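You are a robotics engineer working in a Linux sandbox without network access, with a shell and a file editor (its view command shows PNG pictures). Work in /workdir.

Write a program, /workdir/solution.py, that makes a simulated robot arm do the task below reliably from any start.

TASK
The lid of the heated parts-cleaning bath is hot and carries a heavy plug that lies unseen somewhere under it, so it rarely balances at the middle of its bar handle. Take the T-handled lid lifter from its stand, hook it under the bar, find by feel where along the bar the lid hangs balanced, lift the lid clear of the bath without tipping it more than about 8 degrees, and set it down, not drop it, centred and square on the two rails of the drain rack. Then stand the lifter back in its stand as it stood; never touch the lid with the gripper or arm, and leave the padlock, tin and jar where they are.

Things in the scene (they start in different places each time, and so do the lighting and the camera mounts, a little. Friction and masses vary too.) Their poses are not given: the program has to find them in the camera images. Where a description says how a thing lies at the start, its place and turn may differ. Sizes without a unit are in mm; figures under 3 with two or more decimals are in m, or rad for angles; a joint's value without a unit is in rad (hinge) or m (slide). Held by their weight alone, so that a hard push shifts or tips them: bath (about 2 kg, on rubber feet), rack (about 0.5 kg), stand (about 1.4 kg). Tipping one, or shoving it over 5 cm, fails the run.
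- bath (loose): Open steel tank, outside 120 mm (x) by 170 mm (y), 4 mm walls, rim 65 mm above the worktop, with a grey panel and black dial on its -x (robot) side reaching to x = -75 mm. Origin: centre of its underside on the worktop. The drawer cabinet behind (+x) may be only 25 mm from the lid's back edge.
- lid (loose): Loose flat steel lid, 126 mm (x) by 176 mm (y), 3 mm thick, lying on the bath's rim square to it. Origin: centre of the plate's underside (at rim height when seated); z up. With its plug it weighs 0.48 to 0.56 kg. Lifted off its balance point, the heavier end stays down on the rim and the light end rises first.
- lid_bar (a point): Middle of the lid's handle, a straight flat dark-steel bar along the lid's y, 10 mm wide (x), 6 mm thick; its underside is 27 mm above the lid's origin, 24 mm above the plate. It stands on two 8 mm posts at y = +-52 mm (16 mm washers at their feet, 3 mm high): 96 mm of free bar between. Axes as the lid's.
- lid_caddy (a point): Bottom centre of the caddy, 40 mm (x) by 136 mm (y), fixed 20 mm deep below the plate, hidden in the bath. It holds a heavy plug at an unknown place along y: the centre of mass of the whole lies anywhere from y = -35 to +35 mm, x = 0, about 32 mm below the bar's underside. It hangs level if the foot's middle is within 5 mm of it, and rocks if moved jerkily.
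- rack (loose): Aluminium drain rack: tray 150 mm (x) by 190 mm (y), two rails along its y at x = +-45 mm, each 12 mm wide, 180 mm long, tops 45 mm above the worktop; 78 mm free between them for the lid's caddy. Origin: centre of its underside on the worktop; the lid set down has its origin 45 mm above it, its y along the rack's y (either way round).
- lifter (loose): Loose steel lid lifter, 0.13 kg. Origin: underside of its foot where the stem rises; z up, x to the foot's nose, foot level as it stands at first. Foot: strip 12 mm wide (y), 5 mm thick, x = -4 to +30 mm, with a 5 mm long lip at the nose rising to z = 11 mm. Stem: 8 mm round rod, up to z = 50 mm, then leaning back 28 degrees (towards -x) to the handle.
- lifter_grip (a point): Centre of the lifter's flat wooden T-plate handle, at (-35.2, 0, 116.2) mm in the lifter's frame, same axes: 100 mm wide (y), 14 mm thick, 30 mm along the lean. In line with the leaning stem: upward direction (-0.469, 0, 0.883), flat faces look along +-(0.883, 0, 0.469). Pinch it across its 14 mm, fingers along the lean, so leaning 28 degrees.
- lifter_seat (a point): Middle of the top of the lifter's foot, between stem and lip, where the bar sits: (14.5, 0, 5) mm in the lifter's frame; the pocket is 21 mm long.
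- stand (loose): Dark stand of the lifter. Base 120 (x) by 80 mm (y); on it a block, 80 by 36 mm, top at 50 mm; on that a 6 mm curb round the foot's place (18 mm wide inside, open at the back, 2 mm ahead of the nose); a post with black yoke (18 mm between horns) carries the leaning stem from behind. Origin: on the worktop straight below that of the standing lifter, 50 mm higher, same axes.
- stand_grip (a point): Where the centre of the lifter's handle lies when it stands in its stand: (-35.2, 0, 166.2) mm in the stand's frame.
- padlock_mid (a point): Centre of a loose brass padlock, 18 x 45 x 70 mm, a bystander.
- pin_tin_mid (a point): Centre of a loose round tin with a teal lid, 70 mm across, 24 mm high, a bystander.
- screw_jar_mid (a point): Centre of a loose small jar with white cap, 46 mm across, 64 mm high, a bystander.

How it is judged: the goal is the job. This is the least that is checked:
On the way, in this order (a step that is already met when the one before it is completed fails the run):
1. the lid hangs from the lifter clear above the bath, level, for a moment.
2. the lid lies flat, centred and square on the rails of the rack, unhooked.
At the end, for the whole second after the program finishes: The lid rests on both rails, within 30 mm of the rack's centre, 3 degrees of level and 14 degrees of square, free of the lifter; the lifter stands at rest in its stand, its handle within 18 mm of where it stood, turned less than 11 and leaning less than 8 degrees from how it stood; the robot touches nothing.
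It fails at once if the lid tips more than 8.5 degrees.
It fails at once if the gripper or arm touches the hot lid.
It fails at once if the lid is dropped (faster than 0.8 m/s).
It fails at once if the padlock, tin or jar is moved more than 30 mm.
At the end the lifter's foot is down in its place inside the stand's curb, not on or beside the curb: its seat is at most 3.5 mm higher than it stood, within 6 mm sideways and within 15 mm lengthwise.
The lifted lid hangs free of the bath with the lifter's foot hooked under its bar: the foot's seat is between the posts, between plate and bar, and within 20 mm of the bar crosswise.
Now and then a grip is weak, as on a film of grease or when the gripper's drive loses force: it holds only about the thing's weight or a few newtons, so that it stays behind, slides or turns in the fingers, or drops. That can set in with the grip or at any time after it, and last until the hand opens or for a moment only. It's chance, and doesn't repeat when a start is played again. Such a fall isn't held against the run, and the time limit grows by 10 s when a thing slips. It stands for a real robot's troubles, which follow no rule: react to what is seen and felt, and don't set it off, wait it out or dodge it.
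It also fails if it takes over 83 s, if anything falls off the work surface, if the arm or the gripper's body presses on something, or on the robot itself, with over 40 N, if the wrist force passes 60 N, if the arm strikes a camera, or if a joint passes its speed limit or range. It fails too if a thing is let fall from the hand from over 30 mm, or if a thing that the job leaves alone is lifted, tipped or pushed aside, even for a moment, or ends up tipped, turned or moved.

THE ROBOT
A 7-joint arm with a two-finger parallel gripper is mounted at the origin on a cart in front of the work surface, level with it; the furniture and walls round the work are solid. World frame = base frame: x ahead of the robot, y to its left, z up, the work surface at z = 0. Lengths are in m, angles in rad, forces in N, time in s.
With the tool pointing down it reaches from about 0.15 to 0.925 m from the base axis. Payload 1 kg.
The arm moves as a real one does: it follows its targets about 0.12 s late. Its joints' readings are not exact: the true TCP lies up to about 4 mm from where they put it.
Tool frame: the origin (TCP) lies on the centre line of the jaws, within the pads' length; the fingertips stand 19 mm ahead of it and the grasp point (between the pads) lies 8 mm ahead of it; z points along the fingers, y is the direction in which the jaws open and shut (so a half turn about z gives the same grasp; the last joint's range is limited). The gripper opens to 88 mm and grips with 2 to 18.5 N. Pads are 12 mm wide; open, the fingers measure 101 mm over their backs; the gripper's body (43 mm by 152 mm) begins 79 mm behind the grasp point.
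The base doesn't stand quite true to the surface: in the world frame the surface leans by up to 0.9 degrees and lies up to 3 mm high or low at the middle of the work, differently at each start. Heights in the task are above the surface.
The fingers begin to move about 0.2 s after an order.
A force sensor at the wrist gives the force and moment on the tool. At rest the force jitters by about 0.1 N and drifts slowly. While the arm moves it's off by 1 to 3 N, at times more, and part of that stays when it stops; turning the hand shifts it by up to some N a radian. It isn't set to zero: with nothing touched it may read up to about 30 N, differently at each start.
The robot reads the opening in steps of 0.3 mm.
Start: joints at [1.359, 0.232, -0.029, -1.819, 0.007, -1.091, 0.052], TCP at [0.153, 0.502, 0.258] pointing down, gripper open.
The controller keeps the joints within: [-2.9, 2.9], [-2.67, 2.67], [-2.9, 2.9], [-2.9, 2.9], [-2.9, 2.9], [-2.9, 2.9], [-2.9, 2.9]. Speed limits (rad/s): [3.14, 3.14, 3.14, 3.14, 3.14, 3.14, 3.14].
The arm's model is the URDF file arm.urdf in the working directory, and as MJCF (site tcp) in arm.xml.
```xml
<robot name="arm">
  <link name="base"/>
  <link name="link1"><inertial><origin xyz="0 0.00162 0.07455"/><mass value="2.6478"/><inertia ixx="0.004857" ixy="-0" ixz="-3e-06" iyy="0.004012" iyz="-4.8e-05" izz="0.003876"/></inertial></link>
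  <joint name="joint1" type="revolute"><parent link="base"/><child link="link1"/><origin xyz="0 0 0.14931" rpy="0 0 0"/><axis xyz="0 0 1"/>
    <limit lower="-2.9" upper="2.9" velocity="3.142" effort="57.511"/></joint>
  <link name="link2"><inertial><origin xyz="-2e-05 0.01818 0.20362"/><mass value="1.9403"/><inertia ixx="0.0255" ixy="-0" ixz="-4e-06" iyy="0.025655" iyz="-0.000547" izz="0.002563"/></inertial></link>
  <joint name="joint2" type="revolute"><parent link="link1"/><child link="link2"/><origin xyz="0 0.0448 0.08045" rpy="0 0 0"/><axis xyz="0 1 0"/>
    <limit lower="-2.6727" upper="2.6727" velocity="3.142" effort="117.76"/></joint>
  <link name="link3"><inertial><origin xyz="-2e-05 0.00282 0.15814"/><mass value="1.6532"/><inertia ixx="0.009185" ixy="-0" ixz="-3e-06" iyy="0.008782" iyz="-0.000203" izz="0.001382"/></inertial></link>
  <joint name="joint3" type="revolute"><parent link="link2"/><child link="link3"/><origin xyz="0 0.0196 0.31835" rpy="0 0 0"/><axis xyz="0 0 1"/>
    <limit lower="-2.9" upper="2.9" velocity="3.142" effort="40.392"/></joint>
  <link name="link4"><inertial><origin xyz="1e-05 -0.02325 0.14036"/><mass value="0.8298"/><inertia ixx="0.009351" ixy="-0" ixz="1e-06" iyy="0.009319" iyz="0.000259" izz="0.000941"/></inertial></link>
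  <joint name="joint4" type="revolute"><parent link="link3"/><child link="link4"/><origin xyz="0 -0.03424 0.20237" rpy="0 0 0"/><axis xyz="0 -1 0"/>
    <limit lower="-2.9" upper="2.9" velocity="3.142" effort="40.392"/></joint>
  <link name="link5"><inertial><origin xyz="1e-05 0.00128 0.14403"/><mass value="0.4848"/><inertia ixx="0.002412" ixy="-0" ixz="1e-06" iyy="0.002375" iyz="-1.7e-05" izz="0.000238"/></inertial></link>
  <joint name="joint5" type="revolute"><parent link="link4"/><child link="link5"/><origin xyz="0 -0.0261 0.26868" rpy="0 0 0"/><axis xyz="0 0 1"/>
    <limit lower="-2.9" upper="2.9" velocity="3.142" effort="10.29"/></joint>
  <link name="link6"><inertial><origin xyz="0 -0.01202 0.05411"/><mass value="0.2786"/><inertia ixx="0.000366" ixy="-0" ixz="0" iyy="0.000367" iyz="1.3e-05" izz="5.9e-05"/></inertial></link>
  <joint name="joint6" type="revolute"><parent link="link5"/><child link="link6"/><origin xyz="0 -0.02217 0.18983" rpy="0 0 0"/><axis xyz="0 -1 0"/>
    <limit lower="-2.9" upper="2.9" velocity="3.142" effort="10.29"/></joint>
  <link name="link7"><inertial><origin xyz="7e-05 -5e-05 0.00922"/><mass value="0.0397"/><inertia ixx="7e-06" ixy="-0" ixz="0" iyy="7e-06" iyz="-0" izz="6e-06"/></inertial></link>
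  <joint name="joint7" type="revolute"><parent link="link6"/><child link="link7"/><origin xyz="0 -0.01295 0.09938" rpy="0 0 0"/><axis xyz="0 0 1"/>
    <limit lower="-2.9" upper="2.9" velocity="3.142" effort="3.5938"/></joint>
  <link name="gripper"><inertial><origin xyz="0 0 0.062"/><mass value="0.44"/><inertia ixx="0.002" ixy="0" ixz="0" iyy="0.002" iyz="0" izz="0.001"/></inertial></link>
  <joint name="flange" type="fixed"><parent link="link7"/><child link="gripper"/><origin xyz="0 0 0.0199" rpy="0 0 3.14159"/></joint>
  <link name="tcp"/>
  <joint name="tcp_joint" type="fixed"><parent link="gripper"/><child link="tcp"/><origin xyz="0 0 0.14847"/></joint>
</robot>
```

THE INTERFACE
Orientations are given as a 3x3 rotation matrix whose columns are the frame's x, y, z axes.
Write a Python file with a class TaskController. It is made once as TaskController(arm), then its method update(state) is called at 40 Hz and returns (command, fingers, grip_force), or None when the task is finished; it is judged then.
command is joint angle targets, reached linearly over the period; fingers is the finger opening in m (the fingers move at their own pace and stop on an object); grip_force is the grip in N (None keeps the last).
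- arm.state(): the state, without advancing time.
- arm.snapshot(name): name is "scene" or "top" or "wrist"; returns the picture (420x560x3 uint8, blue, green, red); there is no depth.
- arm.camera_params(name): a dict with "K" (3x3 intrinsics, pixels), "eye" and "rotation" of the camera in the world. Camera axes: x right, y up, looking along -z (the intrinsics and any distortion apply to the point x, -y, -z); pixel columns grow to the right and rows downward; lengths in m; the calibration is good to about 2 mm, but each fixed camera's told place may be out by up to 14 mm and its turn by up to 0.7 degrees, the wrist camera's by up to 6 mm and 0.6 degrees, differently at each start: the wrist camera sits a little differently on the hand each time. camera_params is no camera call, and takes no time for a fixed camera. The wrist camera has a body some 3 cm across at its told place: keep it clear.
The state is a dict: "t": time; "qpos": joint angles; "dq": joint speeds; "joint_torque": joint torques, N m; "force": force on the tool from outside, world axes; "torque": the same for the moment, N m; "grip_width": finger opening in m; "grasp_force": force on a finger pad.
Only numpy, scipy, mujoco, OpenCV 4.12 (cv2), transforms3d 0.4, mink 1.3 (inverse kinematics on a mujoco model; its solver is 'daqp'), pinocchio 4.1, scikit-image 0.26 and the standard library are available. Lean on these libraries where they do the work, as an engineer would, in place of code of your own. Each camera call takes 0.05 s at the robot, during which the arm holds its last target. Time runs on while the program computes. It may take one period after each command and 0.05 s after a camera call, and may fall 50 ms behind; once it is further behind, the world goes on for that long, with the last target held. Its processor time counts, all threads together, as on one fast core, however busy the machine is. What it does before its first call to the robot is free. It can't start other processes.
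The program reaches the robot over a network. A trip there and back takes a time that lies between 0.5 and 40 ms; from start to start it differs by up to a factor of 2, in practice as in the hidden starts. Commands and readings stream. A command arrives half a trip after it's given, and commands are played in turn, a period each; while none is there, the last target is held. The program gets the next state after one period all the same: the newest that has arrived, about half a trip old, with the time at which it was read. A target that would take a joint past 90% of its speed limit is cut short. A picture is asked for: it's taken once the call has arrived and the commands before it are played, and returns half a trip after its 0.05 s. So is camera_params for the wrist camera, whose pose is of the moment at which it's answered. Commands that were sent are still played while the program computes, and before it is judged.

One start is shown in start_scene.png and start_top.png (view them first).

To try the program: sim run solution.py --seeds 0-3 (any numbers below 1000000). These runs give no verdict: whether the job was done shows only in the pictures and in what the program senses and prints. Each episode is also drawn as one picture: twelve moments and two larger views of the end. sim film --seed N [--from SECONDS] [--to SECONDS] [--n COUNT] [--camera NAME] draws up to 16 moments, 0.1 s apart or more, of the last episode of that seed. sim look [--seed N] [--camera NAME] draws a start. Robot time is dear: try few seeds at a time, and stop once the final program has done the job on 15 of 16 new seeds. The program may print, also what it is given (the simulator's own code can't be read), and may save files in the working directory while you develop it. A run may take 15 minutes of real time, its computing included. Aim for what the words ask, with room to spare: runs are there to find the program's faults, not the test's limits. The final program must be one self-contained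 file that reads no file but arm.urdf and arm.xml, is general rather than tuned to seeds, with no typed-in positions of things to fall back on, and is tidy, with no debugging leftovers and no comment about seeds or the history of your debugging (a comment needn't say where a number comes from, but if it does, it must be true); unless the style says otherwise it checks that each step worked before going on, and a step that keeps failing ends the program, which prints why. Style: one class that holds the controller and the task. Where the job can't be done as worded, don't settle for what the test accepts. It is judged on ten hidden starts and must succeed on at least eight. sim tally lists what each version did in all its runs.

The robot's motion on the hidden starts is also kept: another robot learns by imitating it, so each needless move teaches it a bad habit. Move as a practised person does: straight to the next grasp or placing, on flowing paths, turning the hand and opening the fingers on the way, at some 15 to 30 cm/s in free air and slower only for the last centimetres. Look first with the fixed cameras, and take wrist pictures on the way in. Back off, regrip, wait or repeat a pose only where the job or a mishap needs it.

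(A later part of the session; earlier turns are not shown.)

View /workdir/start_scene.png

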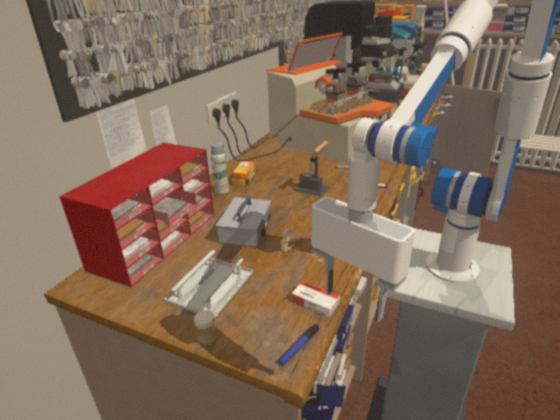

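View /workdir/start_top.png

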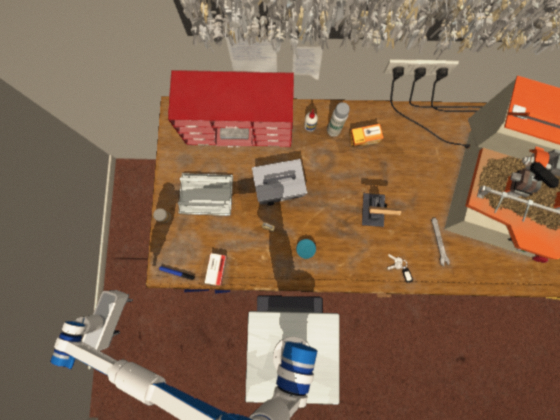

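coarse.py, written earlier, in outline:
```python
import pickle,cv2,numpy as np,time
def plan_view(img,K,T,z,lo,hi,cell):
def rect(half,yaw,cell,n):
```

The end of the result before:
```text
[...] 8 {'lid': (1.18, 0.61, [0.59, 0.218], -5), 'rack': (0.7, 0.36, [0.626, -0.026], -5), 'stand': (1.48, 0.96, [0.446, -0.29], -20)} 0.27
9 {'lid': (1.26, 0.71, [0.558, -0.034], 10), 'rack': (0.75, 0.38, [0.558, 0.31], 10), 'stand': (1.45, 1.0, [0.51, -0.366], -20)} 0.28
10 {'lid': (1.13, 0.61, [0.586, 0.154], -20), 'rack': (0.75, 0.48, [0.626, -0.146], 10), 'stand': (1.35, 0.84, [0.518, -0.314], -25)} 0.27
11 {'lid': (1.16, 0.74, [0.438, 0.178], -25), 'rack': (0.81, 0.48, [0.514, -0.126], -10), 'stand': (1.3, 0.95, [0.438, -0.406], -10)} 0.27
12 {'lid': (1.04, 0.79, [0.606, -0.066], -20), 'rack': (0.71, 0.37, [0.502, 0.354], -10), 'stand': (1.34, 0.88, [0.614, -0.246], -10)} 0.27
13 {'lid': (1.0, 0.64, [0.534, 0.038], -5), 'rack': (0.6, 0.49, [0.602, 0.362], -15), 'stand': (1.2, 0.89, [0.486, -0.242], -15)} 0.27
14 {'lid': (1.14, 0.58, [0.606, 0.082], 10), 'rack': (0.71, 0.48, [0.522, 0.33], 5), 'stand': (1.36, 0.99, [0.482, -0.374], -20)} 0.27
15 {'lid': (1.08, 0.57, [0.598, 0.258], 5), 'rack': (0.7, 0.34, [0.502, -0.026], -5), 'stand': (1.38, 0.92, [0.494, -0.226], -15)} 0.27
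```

```bash
cd /workdir; cat > core.py <<'E'
import numpy as np, mujoco, mink, cv2
from scipy.spatial.transform import Rotation as Rot
DT=.025
def pose(p=(0,0,0),r=(0,0,0)):
    T=np.eye(4);T[:3,:3]=cv2.Rodrigues(np.asarray(r,float))[0];T[:3,3]=p;return T
inv=np.linalg.inv
LEAN=np.radians(28)
GRIP=pose((-.0352,0,.1162),(0,-LEAN,0))
HOLD=GRIP@np.array([[0,1,0,0],[1,0,0,0],[0,0,-1,.005],[0,0,0,1.]])
class Core:
    def setup(s,q):
        s.model=mujoco.MjModel.from_xml_path('arm.xml');s.data=mujoco.MjData(s.model)
        s.cfg=mink.Configuration(s.model);s.cfg.update(q)
        s.task=mink.FrameTask('tcp','site',1.,.3,lm_damping=1e-3)
        s.post=mink.PostureTask(s.model,cost=np.array([0,0,1,0,.3,0,.3])*3e-3,gain=.1);s.post.set_target(np.zeros(7))
        s.lim=[mink.ConfigurationLimit(s.model,min_distance_from_limits=.05),mink.VelocityLimit(s.model,{f'joint{i}':1. for i in range(1,8)})]
        s.goal=s.fk(q);s.moves=[];s.clock=0
    def fk(s,q):
        s.data.qpos[:]=q;mujoco.mj_kinematics(s.model,s.data)
        T=np.eye(4);T[:3,:3]=s.data.site_xmat[0].reshape(3,3);T[:3,3]=s.data.site_xpos[0];return T
    def go(s,T,dur):
        s.moves.append((s.clock,dur,T[:3,3]-s.goal[:3,3],cv2.Rodrigues(T[:3,:3]@s.goal[:3,:3].T)[0].ravel()));s.goal=T.copy()
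    def target(s):
        T=s.goal.copy()
        s.moves=[m for m in s.moves if s.clock<m[0]+m[1]]
        for t0,d,dp,dr in reversed(s.moves):
            u=(s.clock-t0)/d;left=1-u**3*(10-15*u+6*u*u)
            T[:3,3]-=left*dp;T[:3,:3]=cv2.Rodrigues(-left*dr)[0]@T[:3,:3]
        return T
    def step(s):
        s.clock+=DT
        s.task.set_target(mink.SE3.from_matrix(s.target()))
        for _ in range(2):
            s.cfg.integrate_inplace(mink.solve_ik(s.cfg,[s.task,s.post],DT,'daqp',damping=1e-7,limits=s.lim),DT)
        return s.cfg.q.copy()
if __name__=='__main__':
    import time
    np.set_printoptions(precision=2,suppress=True,linewidth=170)
    for st,lid in [((.44,-.41,0),(.44,.18,-.4)),((.44,-.41,-.45),(.62,.36,.3)),((.66,-.13,.1),(.5,.37,-.4)),((.45,-.25,.3),(.45,.36,.3)),((.6,-.35,-.45),(.45,0,0))]:
        c=Core();c.setup(np.array([1.359,.232,-.029,-1.819,.007,-1.091,.052]))
        S=pose((st[0],st[1],.05),(0,0,st[2]))@HOLD;L=pose((lid[0],lid[1],.075),(0,0,lid[2]))@HOLD
        for g,d in [(S@pose((0,0,-.08)),5),(S,1),(pose((0,0,.1))@S,1),(pose((0,0,.07))@L,4),(L,1),(pose((0,0,.1))@S,4),(S,1)]:
            c.go(g,d);Q=[];t=time.process_time();e=0
            while c.moves: Q.append(c.step()); e=max(e,np.linalg.norm((c.fk(Q[-1])-c.target())[:3,3]))
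            Q=np.array(Q);print(Q[-1],'v',abs(np.diff(Q,axis=0)).max(0)/DT,'err %.2f'%(e*1e3),'ms %.2f'%((time.process_time()-t)/len(Q)*1e3))
        print()
E
python core.py
```

```text
[-1.31  0.15  0.37 -2.    0.5  -0.77 -2.85] v [2.   0.64 1.63 0.44 1.02 0.42 1.91] err 0.04 ms 0.20
[-1.23  0.28  0.37 -2.03  0.51 -0.59 -2.85] v [0.15 0.25 0.02 0.05 0.01 0.33 0.  ] err 0.00 ms 0.19
[-0.98  0.18  0.07 -1.88  0.51 -0.83 -2.79] v [0.76 0.18 0.91 0.3  0.12 0.48 0.19] err 0.01 ms 0.19
[ 0.76 -0.02  0.   -2.2  -0.61 -0.85 -0.02] v [1.69 0.41 0.99 0.41 0.91 0.38 1.86] err 0.03 ms 0.19
[ 0.77  0.09 -0.01 -2.29 -0.74 -0.69  0.15] v [0.01 0.2  0.02 0.17 0.24 0.3  0.32] err 0.00 ms 0.21
[-0.98  0.18  0.06 -1.88  0.51 -0.83 -2.79] v [2.   0.59 2.   0.54 1.55 0.61 2.  ] err 3.74 ms 0.20
[-1.23  0.28  0.37 -2.03  0.51 -0.59 -2.85] v [0.93 0.2  1.09 0.34 0.17 0.5  0.27] err 0.00 ms 0.20

[-0.86  0.08  0.04 -2.1   0.34 -0.53 -2.2 ] v [1.17 0.44 0.55 0.4  0.69 0.5  1.32] err 0.01 ms 0.21
[-0.91  0.23  0.13 -2.11  0.37 -0.36 -2.22] v [0.1  0.29 0.17 0.02 0.09 0.31 0.08] err 0.00 ms 0.19
[-0.83  0.1   0.04 -2.    0.28 -0.59 -2.1 ] v [0.15 0.24 0.17 0.22 0.16 0.44 0.21] err 0.00 ms 0.19
[ 0.62  0.3   0.03 -1.8  -0.3  -0.6  -1.01] v [0.85 0.29 0.06 0.32 0.48 0.08 0.86] err 0.00 ms 0.21
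[ 0.62  0.38  0.03 -1.88 -0.4  -0.45 -0.91] v [0.01 0.14 0.01 0.15 0.18 0.27 0.2 ] err 0.00 ms 0.19
[-0.83  0.1   0.04 -2.    0.28 -0.59 -2.11] v [0.8  0.31 0.06 0.31 0.57 0.15 0.95] err 0.00 ms 0.21
[-0.91  0.23  0.13 -2.11  0.36 -0.36 -2.22] v [0.15 0.24 0.17 0.21 0.2  0.43 0.25] err 0.00 ms 0.20

[-0.32  0.2   0.08 -1.96  0.29 -0.54 -2.13] v [0.75 0.21 0.17 0.26 0.39 0.32 1.01] err 0.00 ms 0.20
[-0.36  0.34  0.16 -1.96  0.26 -0.39 -2.11] v [0.07 0.26 0.14 0.01 0.09 0.27 0.08] err 0.00 ms 0.19
[-0.29  0.22  0.08 -1.85  0.23 -0.61 -2.05] v [0.12 0.21 0.15 0.21 0.04 0.41 0.09] err 0.00 ms 0.19
[ 0.95  0.31 -0.02 -1.82 -0.58 -0.98  0.08] v [0.88 0.17 0.44 0.21 0.67 0.35 1.3 ] err 0.01 ms 0.19
[ 0.96  0.39 -0.03 -1.89 -0.64 -0.85  0.19] v [0.01 0.15 0.02 0.14 0.11 0.24 0.19] err 0.00 ms 0.19
[-0.29  0.22  0.07 -1.85  0.23 -0.61 -2.05] v [0.93 0.2  0.44 0.29 0.75 0.29 1.4 ] err 0.01 ms 0.19
[-0.36  0.34  0.16 -1.96  0.26 -0.39 -2.11] v [0.12 0.21 0.15 0.2  0.08 0.4  0.13] err 0.00 ms 0.19

[-1.2   0.01  0.48 -2.14  0.48 -0.82 -2.85] v [2.   0.48 2.   0.39 0.85 0.28 1.82] err 10.85 ms 0.19
[-1.73  0.14  1.16 -2.28  0.48 -0.54 -2.85] v [1.9  0.34 2.   0.4  0.32 0.69 0.08] err 10.85 ms 0.22
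[-1.52 -0.04  0.85 -2.11  0.55 -0.86 -2.85] v [1.91 0.52 2.   0.44 0.42 0.77 0.  ] err 14.47 ms 0.20
[ 0.88  0.08  0.   -2.1  -0.47 -0.6  -0.65] v [2.   0.33 2.   0.25 0.77 0.29 1.46] err 4.89 ms 0.19
[ 0.88  0.17 -0.01 -2.19 -0.64 -0.44 -0.47] v [0.01 0.18 0.02 0.17 0.32 0.3  0.35] err 0.00 ms 0.20
[-1.12  0.    0.42 -2.08  0.51 -0.86 -2.85] v [2.   0.28 1.96 0.25 0.88 0.44 1.62] err 3.67 ms 0.19
[-1.73  0.14  1.16 -2.28  0.48 -0.54 -2.85] v [1.91 0.39 2.   0.45 0.3  0.72 0.01] err 5.18 ms 0.19

[-0.55  0.22  0.07 -1.96  0.01 -0.48 -1.62] v [0.96 0.29 0.17 0.32 0.24 0.39 0.88] err 0.00 ms 0.19
[-0.59  0.36  0.12 -1.95 -0.07 -0.35 -1.55] v [0.07 0.27 0.1  0.02 0.16 0.26 0.15] err 0.00 ms 0.19
[-0.55  0.25  0.07 -1.84  0.   -0.57 -1.61] v [0.09 0.21 0.11 0.21 0.16 0.42 0.14] err 0.00 ms 0.19
[ 0.18 -0.2  -0.06 -2.32 -0.13 -0.54 -1.36] v [0.38 0.22 0.07 0.24 0.16 0.04 0.26] err 0.00 ms 0.19
[ 0.14 -0.09 -0.03 -2.43 -0.17 -0.31 -1.31] v [0.06 0.22 0.04 0.2  0.09 0.41 0.1 ] err 0.00 ms 0.18
[-0.55  0.25  0.06 -1.84  0.01 -0.57 -1.61] v [0.37 0.17 0.06 0.28 0.21 0.12 0.31] err 0.00 ms 0.19
[-0.59  0.36  0.12 -1.95 -0.07 -0.35 -1.55] v [0.08 0.21 0.11 0.21 0.16 0.41 0.14] err 0.00 ms 0.19
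```

```bash
cd /workdir; python - <<'E'
s=open('core.py').read()
s=s.replace("np.array([0,0,1,0,.3,0,.3])*3e-3","np.array([0,0,1,0,.2,0,2.])*3e-3")
s=s.replace("        for _ in range(2):\n","        s.post.set_target(np.r_[np.zeros(6),np.clip(s.cfg.q[6],-2.3,2.3)])\n        for _ in range(2):\n")
s=s.replace("def go(s,T,dur):","def go(s,T,dur,bow=(0,0,0)):").replace("[0].ravel()));s.goal","[0].ravel(),np.array(bow,float)));s.goal").replace("t0,d,dp,dr in","t0,d,dp,dr,bow in").replace("-=left*dp;","+=4*left*(1-left)*bow-left*dp;")
s=s.replace("c.go(g,d);","c.go(g,d,(.1,0,0) if d>3 else (0,0,0));")
open('core.py','w').write(s)
E
python core.py | sed -n '1,8p;25,32p'
cat > ex1_body.py <<'E'
import pickle,time
class TaskController(Core):
    def __init__(s,arm):
        s.arm=arm;s.gen=None;s.log=[];s.pics=[]
    def update(s,st):
        s.st=st
        if s.gen is None: s.setup(st['qpos']);s.gen=s.run()
        try: next(s.gen)
        except StopIteration:
            pickle.dump(dict(log=s.log,pics=s.pics,res=s.res),open('data/e_%d.pkl'%(time.time()*1000),'wb'));return None
        q=s.step();s.log.append((st,q));return q,.088,None
    def snap(s,params=False):
        a=s.arm.state();img=s.arm.snapshot('wrist');b=s.arm.state()
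        s.pics.append((img,a,b,s.arm.camera_params('wrist') if params else None,len(s.log)))
    def wait(s,t):
        for _ in range(round(t/DT)): yield
    def run(s):
        img=s.arm.snapshot('top');p=s.arm.camera_params('top');K=p['K'];T=np.eye(4);T[:3,:3]=p['rotation']@FLIP;T[:3,3]=p['eye']
        s.snap(True)
        F=feats(img);lo=np.array([.15,-.65]);hi=np.array([.85,.65]);yaws=np.radians(np.arange(-45,46,5));res=s.res={'top':(img,K,T)}
        for name in TPL:
            S=search(F,K,T,name,lo,hi,yaws);m=S.max(0)
            if name=='rack':
                c=((res['lid'][:2,3]-lo)/.004).astype(int); cv2.circle(m,(int(c[1]),int(c[0])),25,-1,-1)
            j=np.unravel_index(m.argmax(),m.shape);res[name]=pose((*(lo+np.array(j)*.004),0),(0,0,yaws[S[:,j[0],j[1]].argmax()]))
        S=res['stand']@pose((0,0,.05))@HOLD
        s.go(S@pose((0,0,-.13)),5,(.1,.05,.02))
        yield from s.wait(1.4)
        for _ in range(5):
            s.snap();yield from s.wait(.7)
        yield from s.wait(.5);s.snap(True)
        s.go(S@pose((0,0,-.06)),1);yield from s.wait(1.4);s.snap()
        s.go(S@pose((0,0,-.13)),.8);yield from s.wait(.6)
        L=res['lid']@pose((-.04,0,.075))@HOLD
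        s.go(pose((0,0,.07))@L,3,(0,0,.03));yield from s.wait(3.4);s.snap()
        s.go(L,1);yield from s.wait(1.4);s.snap()
        s.go(pose((0,0,.005))@L,1);yield from s.wait(1.8)
        s.go(L,1);yield from s.wait(1.8)
E
(sed '/^if __name__/,$d' core.py; sed '/^def rect/,$d' coarse.py; sed '/^if __name__/,$d;/^from coarse/d' coarse2.py; cat ex1_body.py) > ex1.py
for s in 0 4 11; do sim run ex1.py --seeds $s; mv data/e_1* data/e$s.pkl; done
```

```text
[-1.35  0.15  0.41 -2.01  0.49 -0.77 -2.84] v [2.   0.37 1.37 0.32 0.86 0.3  1.66] err 0.02 ms 0.44
[-1.54  0.28  0.75 -2.08  0.33 -0.54 -2.67] v [0.33 0.24 0.58 0.12 0.33 0.41 0.33] err 0.01 ms 0.20
[-1.23  0.15  0.35 -1.92  0.45 -0.81 -2.74] v [0.73 0.28 0.92 0.32 0.31 0.52 0.2 ] err 0.01 ms 0.20
[ 0.76 -0.02  0.   -2.2  -0.61 -0.85 -0.02] v [1.45 0.26 1.39 0.32 0.96 0.34 1.7 ] err 0.02 ms 0.20
[ 0.76  0.09 -0.01 -2.3  -0.74 -0.69  0.15] v [0.03 0.2  0.04 0.17 0.24 0.3  0.32] err 0.00 ms 0.20
[-1.22  0.16  0.34 -1.92  0.46 -0.81 -2.74] v [0.92 0.16 0.41 0.29 1.12 0.37 1.89] err 0.03 ms 0.20
[-1.54  0.28  0.75 -2.08  0.33 -0.54 -2.67] v [0.56 0.23 0.72 0.28 0.3  0.48 0.25] err 0.01 ms 0.19

[-1.24  0.    0.51 -2.14  0.48 -0.82 -2.85] v [2.   0.24 2.   0.28 0.71 0.26 1.56] err 10.81 ms 0.21
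[-1.73  0.14  1.16 -2.28  0.48 -0.54 -2.85] v [1.86 0.35 2.   0.4  0.33 0.68 0.09] err 10.81 ms 0.20
[-1.52 -0.04  0.85 -2.11  0.55 -0.86 -2.85] v [1.91 0.52 2.   0.44 0.42 0.77 0.  ] err 14.47 ms 0.20
[ 0.88  0.08 -0.   -2.09 -0.47 -0.6  -0.65] v [1.97 0.22 2.   0.2  0.66 0.26 1.2 ] err 4.89 ms 0.20
[ 0.9   0.18 -0.03 -2.18 -0.63 -0.44 -0.47] v [0.11 0.19 0.12 0.16 0.28 0.31 0.32] err 0.00 ms 0.19
[-1.12  0.    0.43 -2.08  0.51 -0.86 -2.85] v [1.98 0.2  1.88 0.16 0.9  0.34 1.44] err 3.66 ms 0.20
[-1.73  0.14  1.16 -2.28  0.48 -0.54 -2.85] v [1.87 0.39 2.   0.45 0.3  0.72 0.01] err 5.17 ms 0.20

seed 0: ran (18.12 s, 0.3 s of it while the program computed)
  peaks (forces smoothed over 0.04 s; joint_speed as a share of its limit): {'wrist_N': 0.98, 'joint_speed': 0.58}
seed 0 drawn, picture: /workdir/pics/film_17_0.png
1 run
seed 4: ran (18.15 s, 0.3 s of it while the program computed)
  peaks (forces smoothed over 0.04 s; joint_speed as a share of its limit): {'wrist_N': 0.85, 'joint_speed': 0.46}
seed 4 drawn, picture: /workdir/pics/film_18_4.png
1 run
seed 11: ran (18.15 s, 0.31 s of it while the program computed)
  peaks (forces smoothed over 0.04 s; joint_speed as a share of its limit): {'wrist_N': 1.08, 'joint_speed': 0.64}
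seed 11 drawn, picture: /workdir/pics/film_19_11.png
1 run
```

```bash
cd /workdir; cat > v2.py <<'E'
import pickle,cv2,numpy as np
np.set_printoptions(precision=2,suppress=True,linewidth=170)
for s in (0,4,11):
    d=pickle.load(open(f'data/e{s}.pkl','rb'))
    t=[p[0] for p in d['pics'][1:]]
    cv2.imwrite(f'pics/e{s}.png',np.vstack([np.hstack(t[i:i+3]) for i in range(0,9,3)]))
    print([(round(p[1]['t'],3),round(p[2]['t'],3),round(d['log'][p[4]+1][0]['t'],3)) for p in d['pics']])
def plot(t,Y,h=260,w=1600):
    im=np.full((h,w,3),255,np.uint8);lo,hi=Y.min(),Y.max()
    for k in range(Y.shape[1]):
        P=np.c_[(t-t[0])/(t[-1]-t[0])*w,(hi-Y[:,k])/(hi-lo)*(h-1)]
        cv2.polylines(im,[P.astype(np.int32)],False,[(0,0,255),(0,160,0),(255,0,0),(0,0,0)][k%4],1,cv2.LINE_AA)
    cv2.putText(im,'%.3f..%.3f t %.1f-%.1f'%(lo,hi,t[0],t[-1]),(5,15),0,.5,(0,0,0));im[-1]=0;return im
ims=[]
for s in (0,4,11):
    d=pickle.load(open(f'data/e{s}.pkl','rb'));L=d['log']
    t=np.array([l[0]['t'] for l in L])
    for k in ('force','torque'):
        F=np.array([l[0][k] for l in L]);ims.append(plot(t,F-F[-1],220))
cv2.imwrite('pics/f.png',np.vstack(ims))
E
python v2.py
```

View /workdir/pics/e0.png

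View /workdir/pics/e11.png

View /workdir/pics/f.png

```text
[(0.058, 0.117, 0.45), (1.825, 1.892, 1.917), (2.592, 2.658, 2.683), (3.358, 3.425, 3.45), (4.125, 4.192, 4.217), (4.892, 4.958, 4.983), (6.158, 6.217, 6.25), (7.625, 7.683, 7.708), (11.683, 11.75, 11.775), (13.15, 13.217, 13.242)]
[(0.058, 0.117, 0.458), (1.833, 1.9, 1.925), (2.6, 2.667, 2.692), (3.367, 3.425, 3.45), (4.125, 4.192, 4.217), (4.892, 4.958, 4.983), (6.158, 6.225, 6.258), (7.633, 7.7, 7.725), (11.7, 11.767, 11.792), (13.167, 13.233, 13.258)]
[(0.058, 0.117, 0.458), (1.833, 1.9, 1.925), (2.6, 2.667, 2.692), (3.367, 3.433, 3.458), (4.133, 4.2, 4.225), (4.9, 4.967, 4.992), (6.167, 6.233, 6.267), (7.642, 7.708, 7.733), (11.708, 11.775, 11.8), (13.175, 13.242, 13.267)]
```

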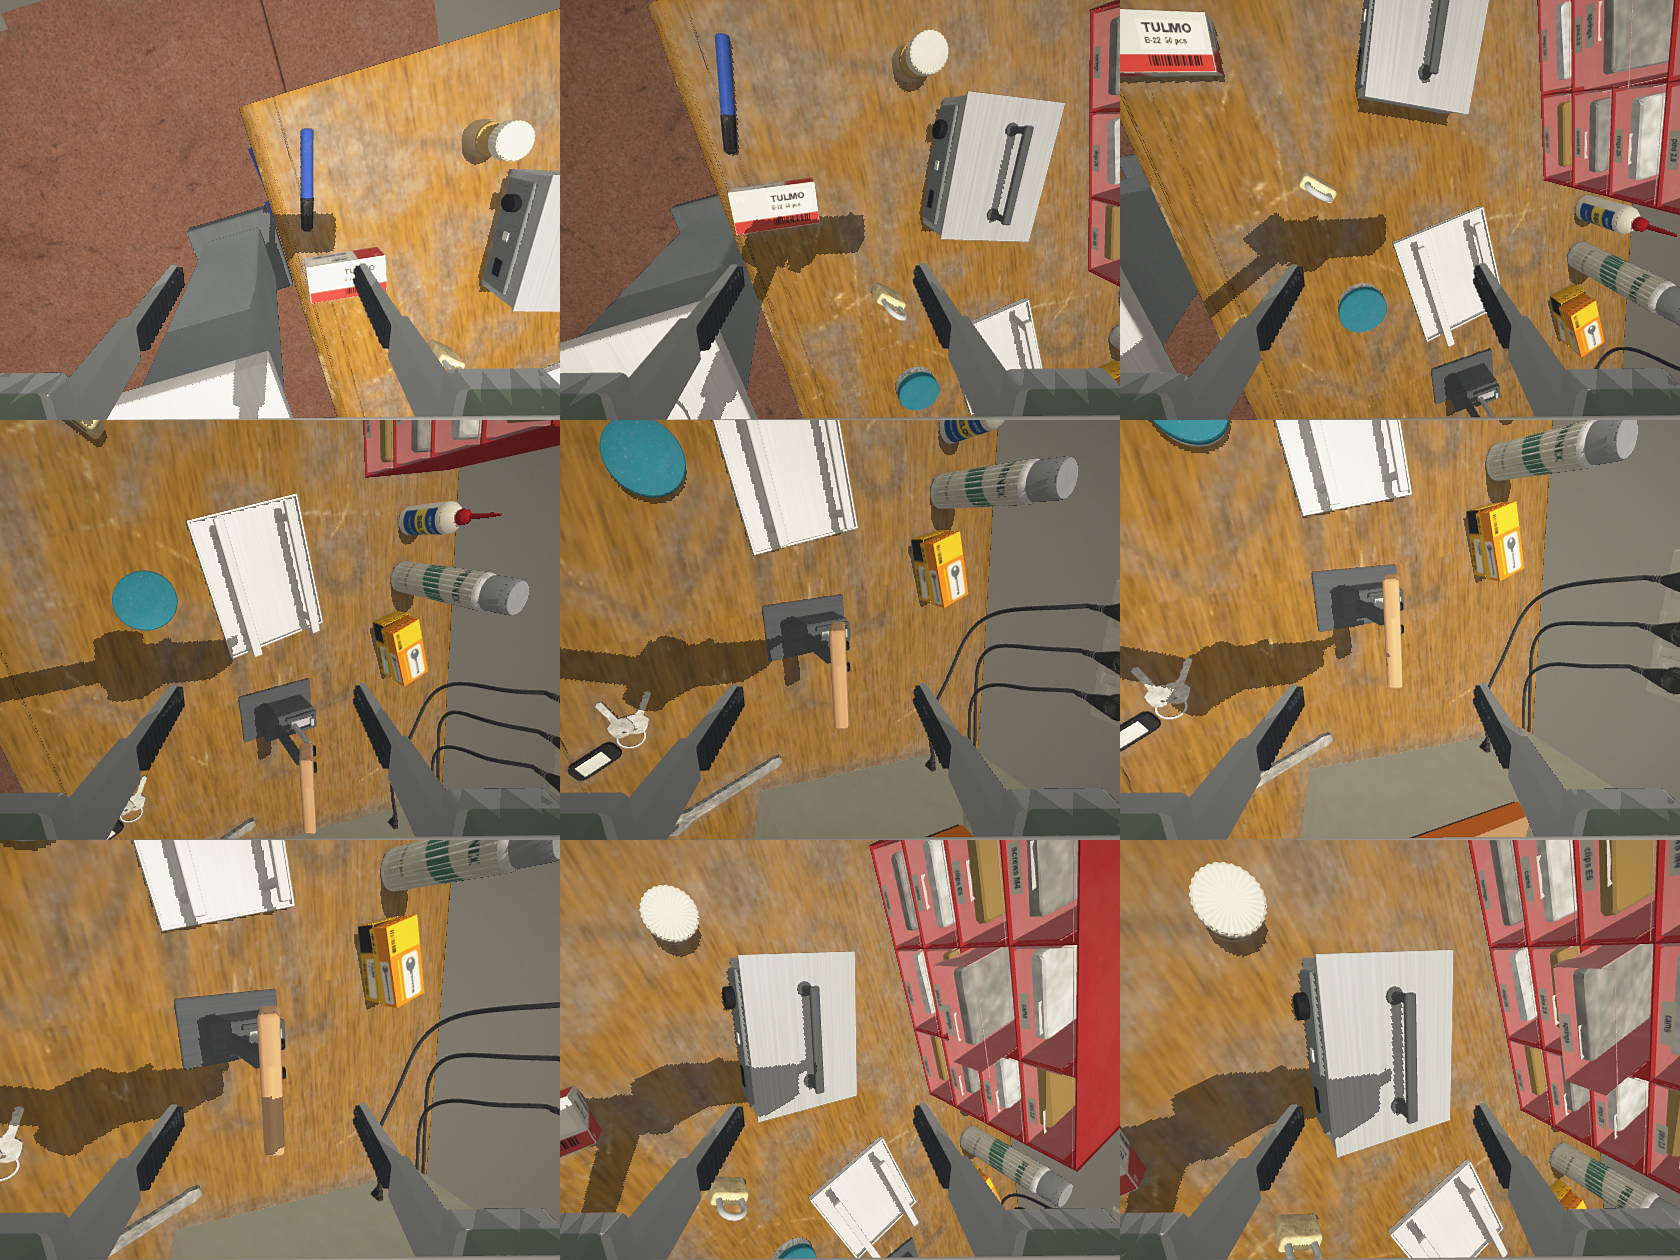

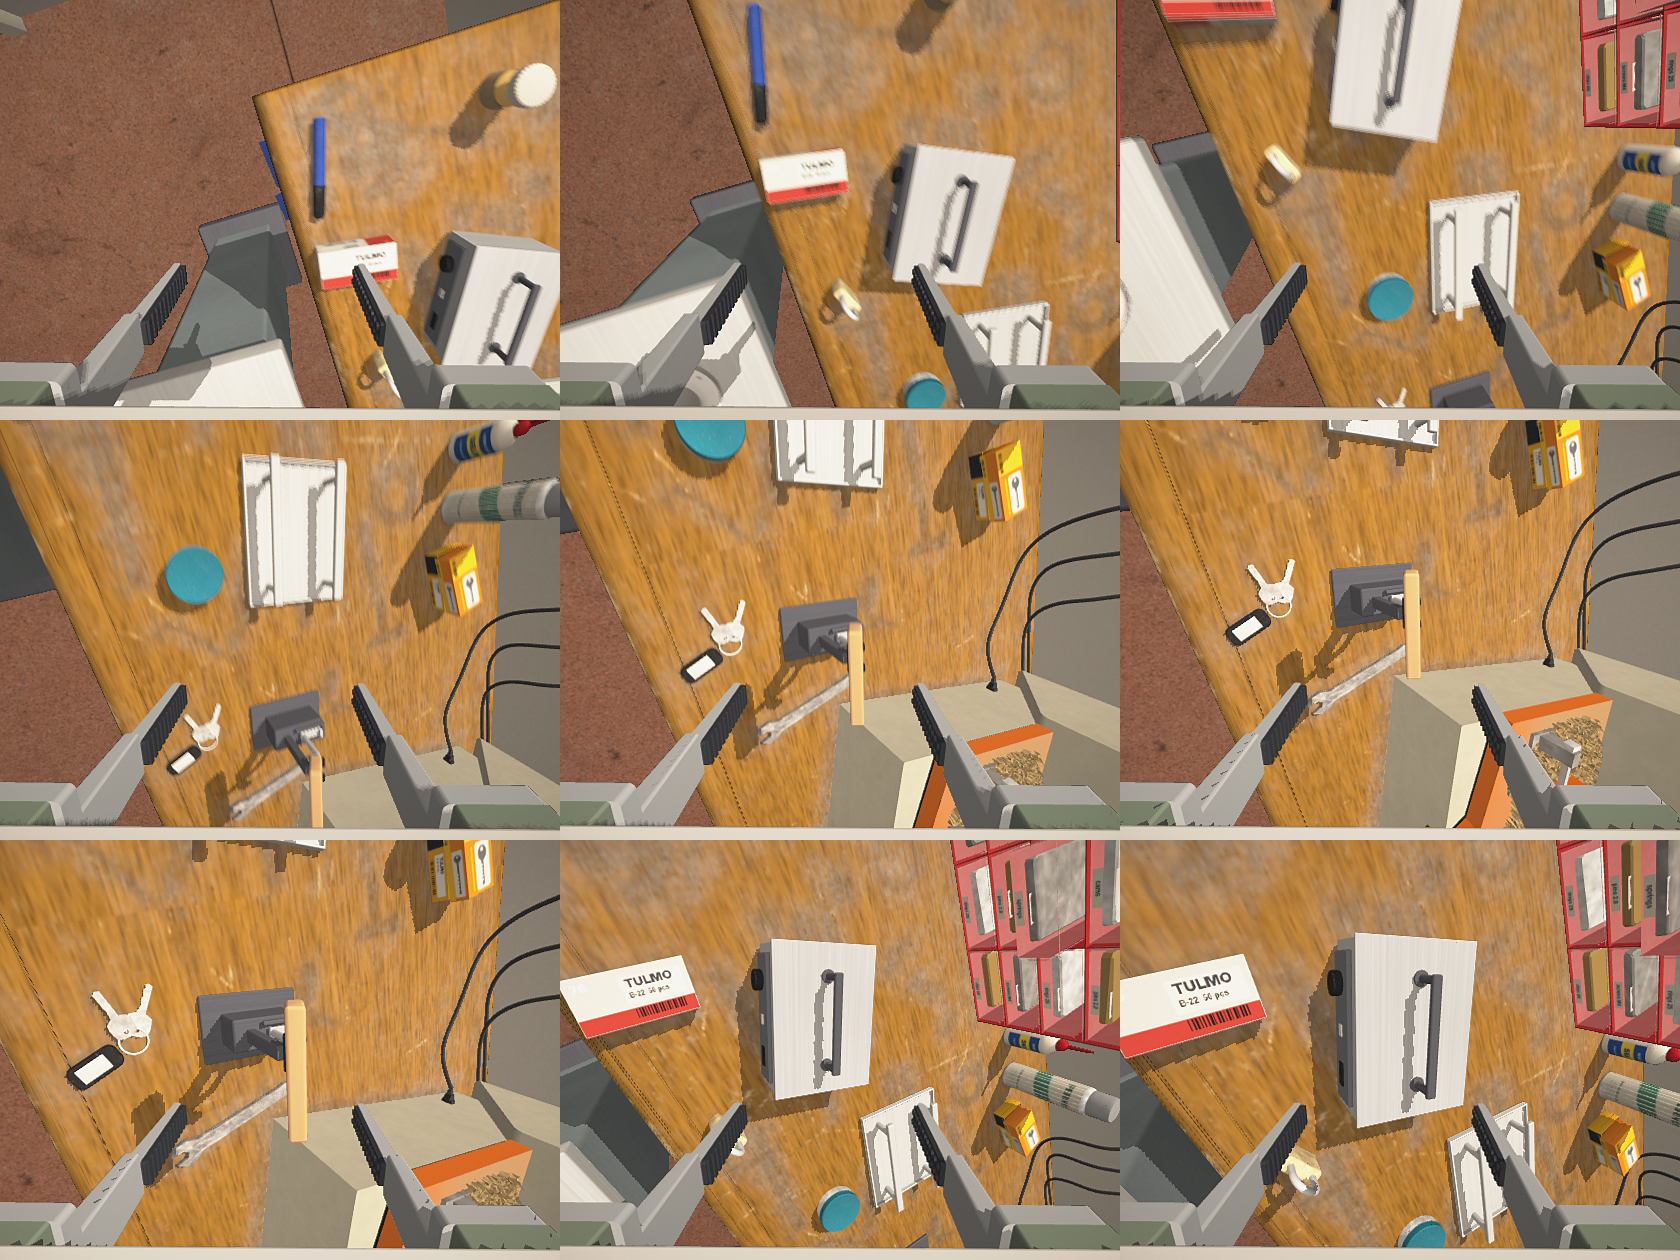

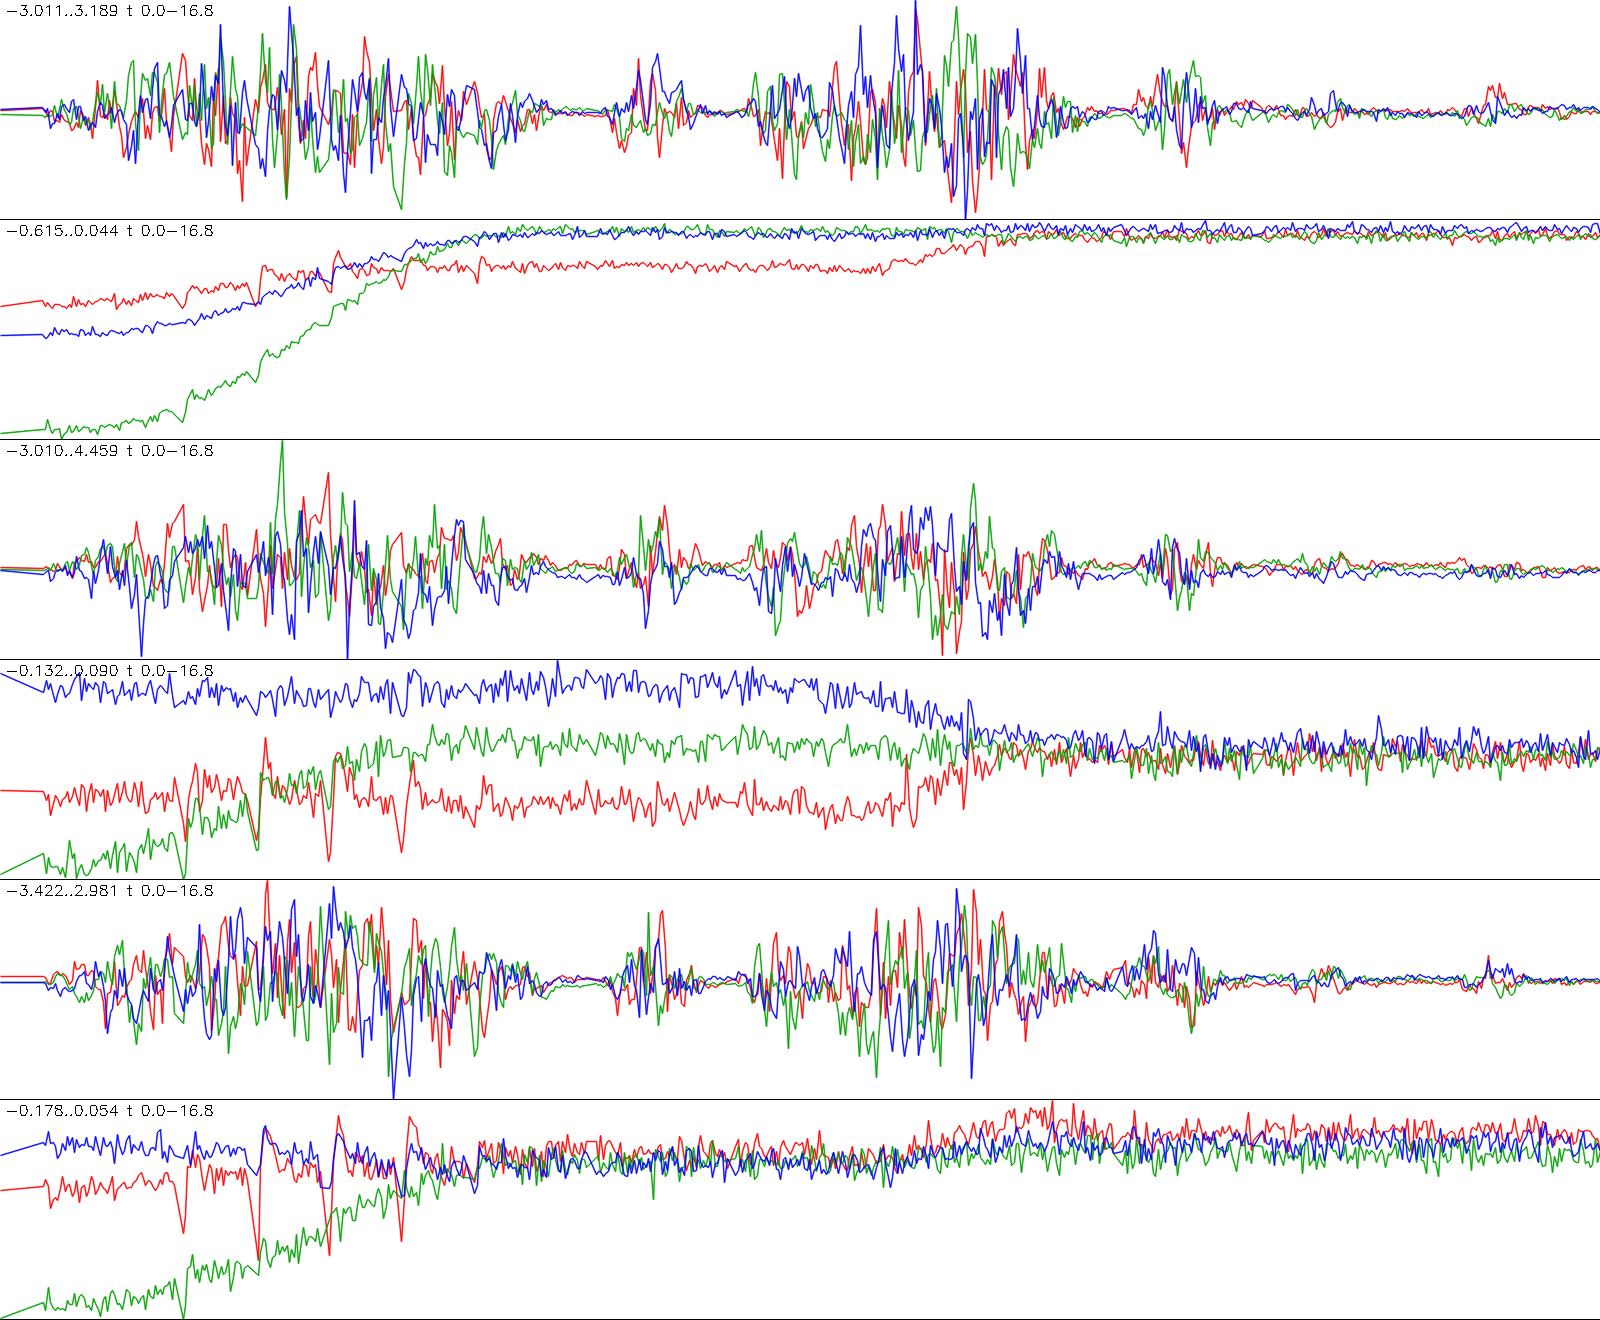

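```bash
cd /workdir; cat > v3.py <<'E'
import pickle,cv2,numpy as np
r=[]
for s in (0,4,11):
    d=pickle.load(open(f'data/e{s}.pkl','rb'))
    z=lambda im:cv2.resize(im,None,fx=3.2,fy=3.2,interpolation=cv2.INTER_CUBIC)
    r.append(np.vstack([z(d['pics'][7][0][130:330,160:330]),z(d['pics'][9][0][85:325,180:350])]))
cv2.imwrite('pics/o.png',np.hstack(r))
E
python v3.py
```

View /workdir/pics/o.png

View /workdir/pics/film_18_4.png

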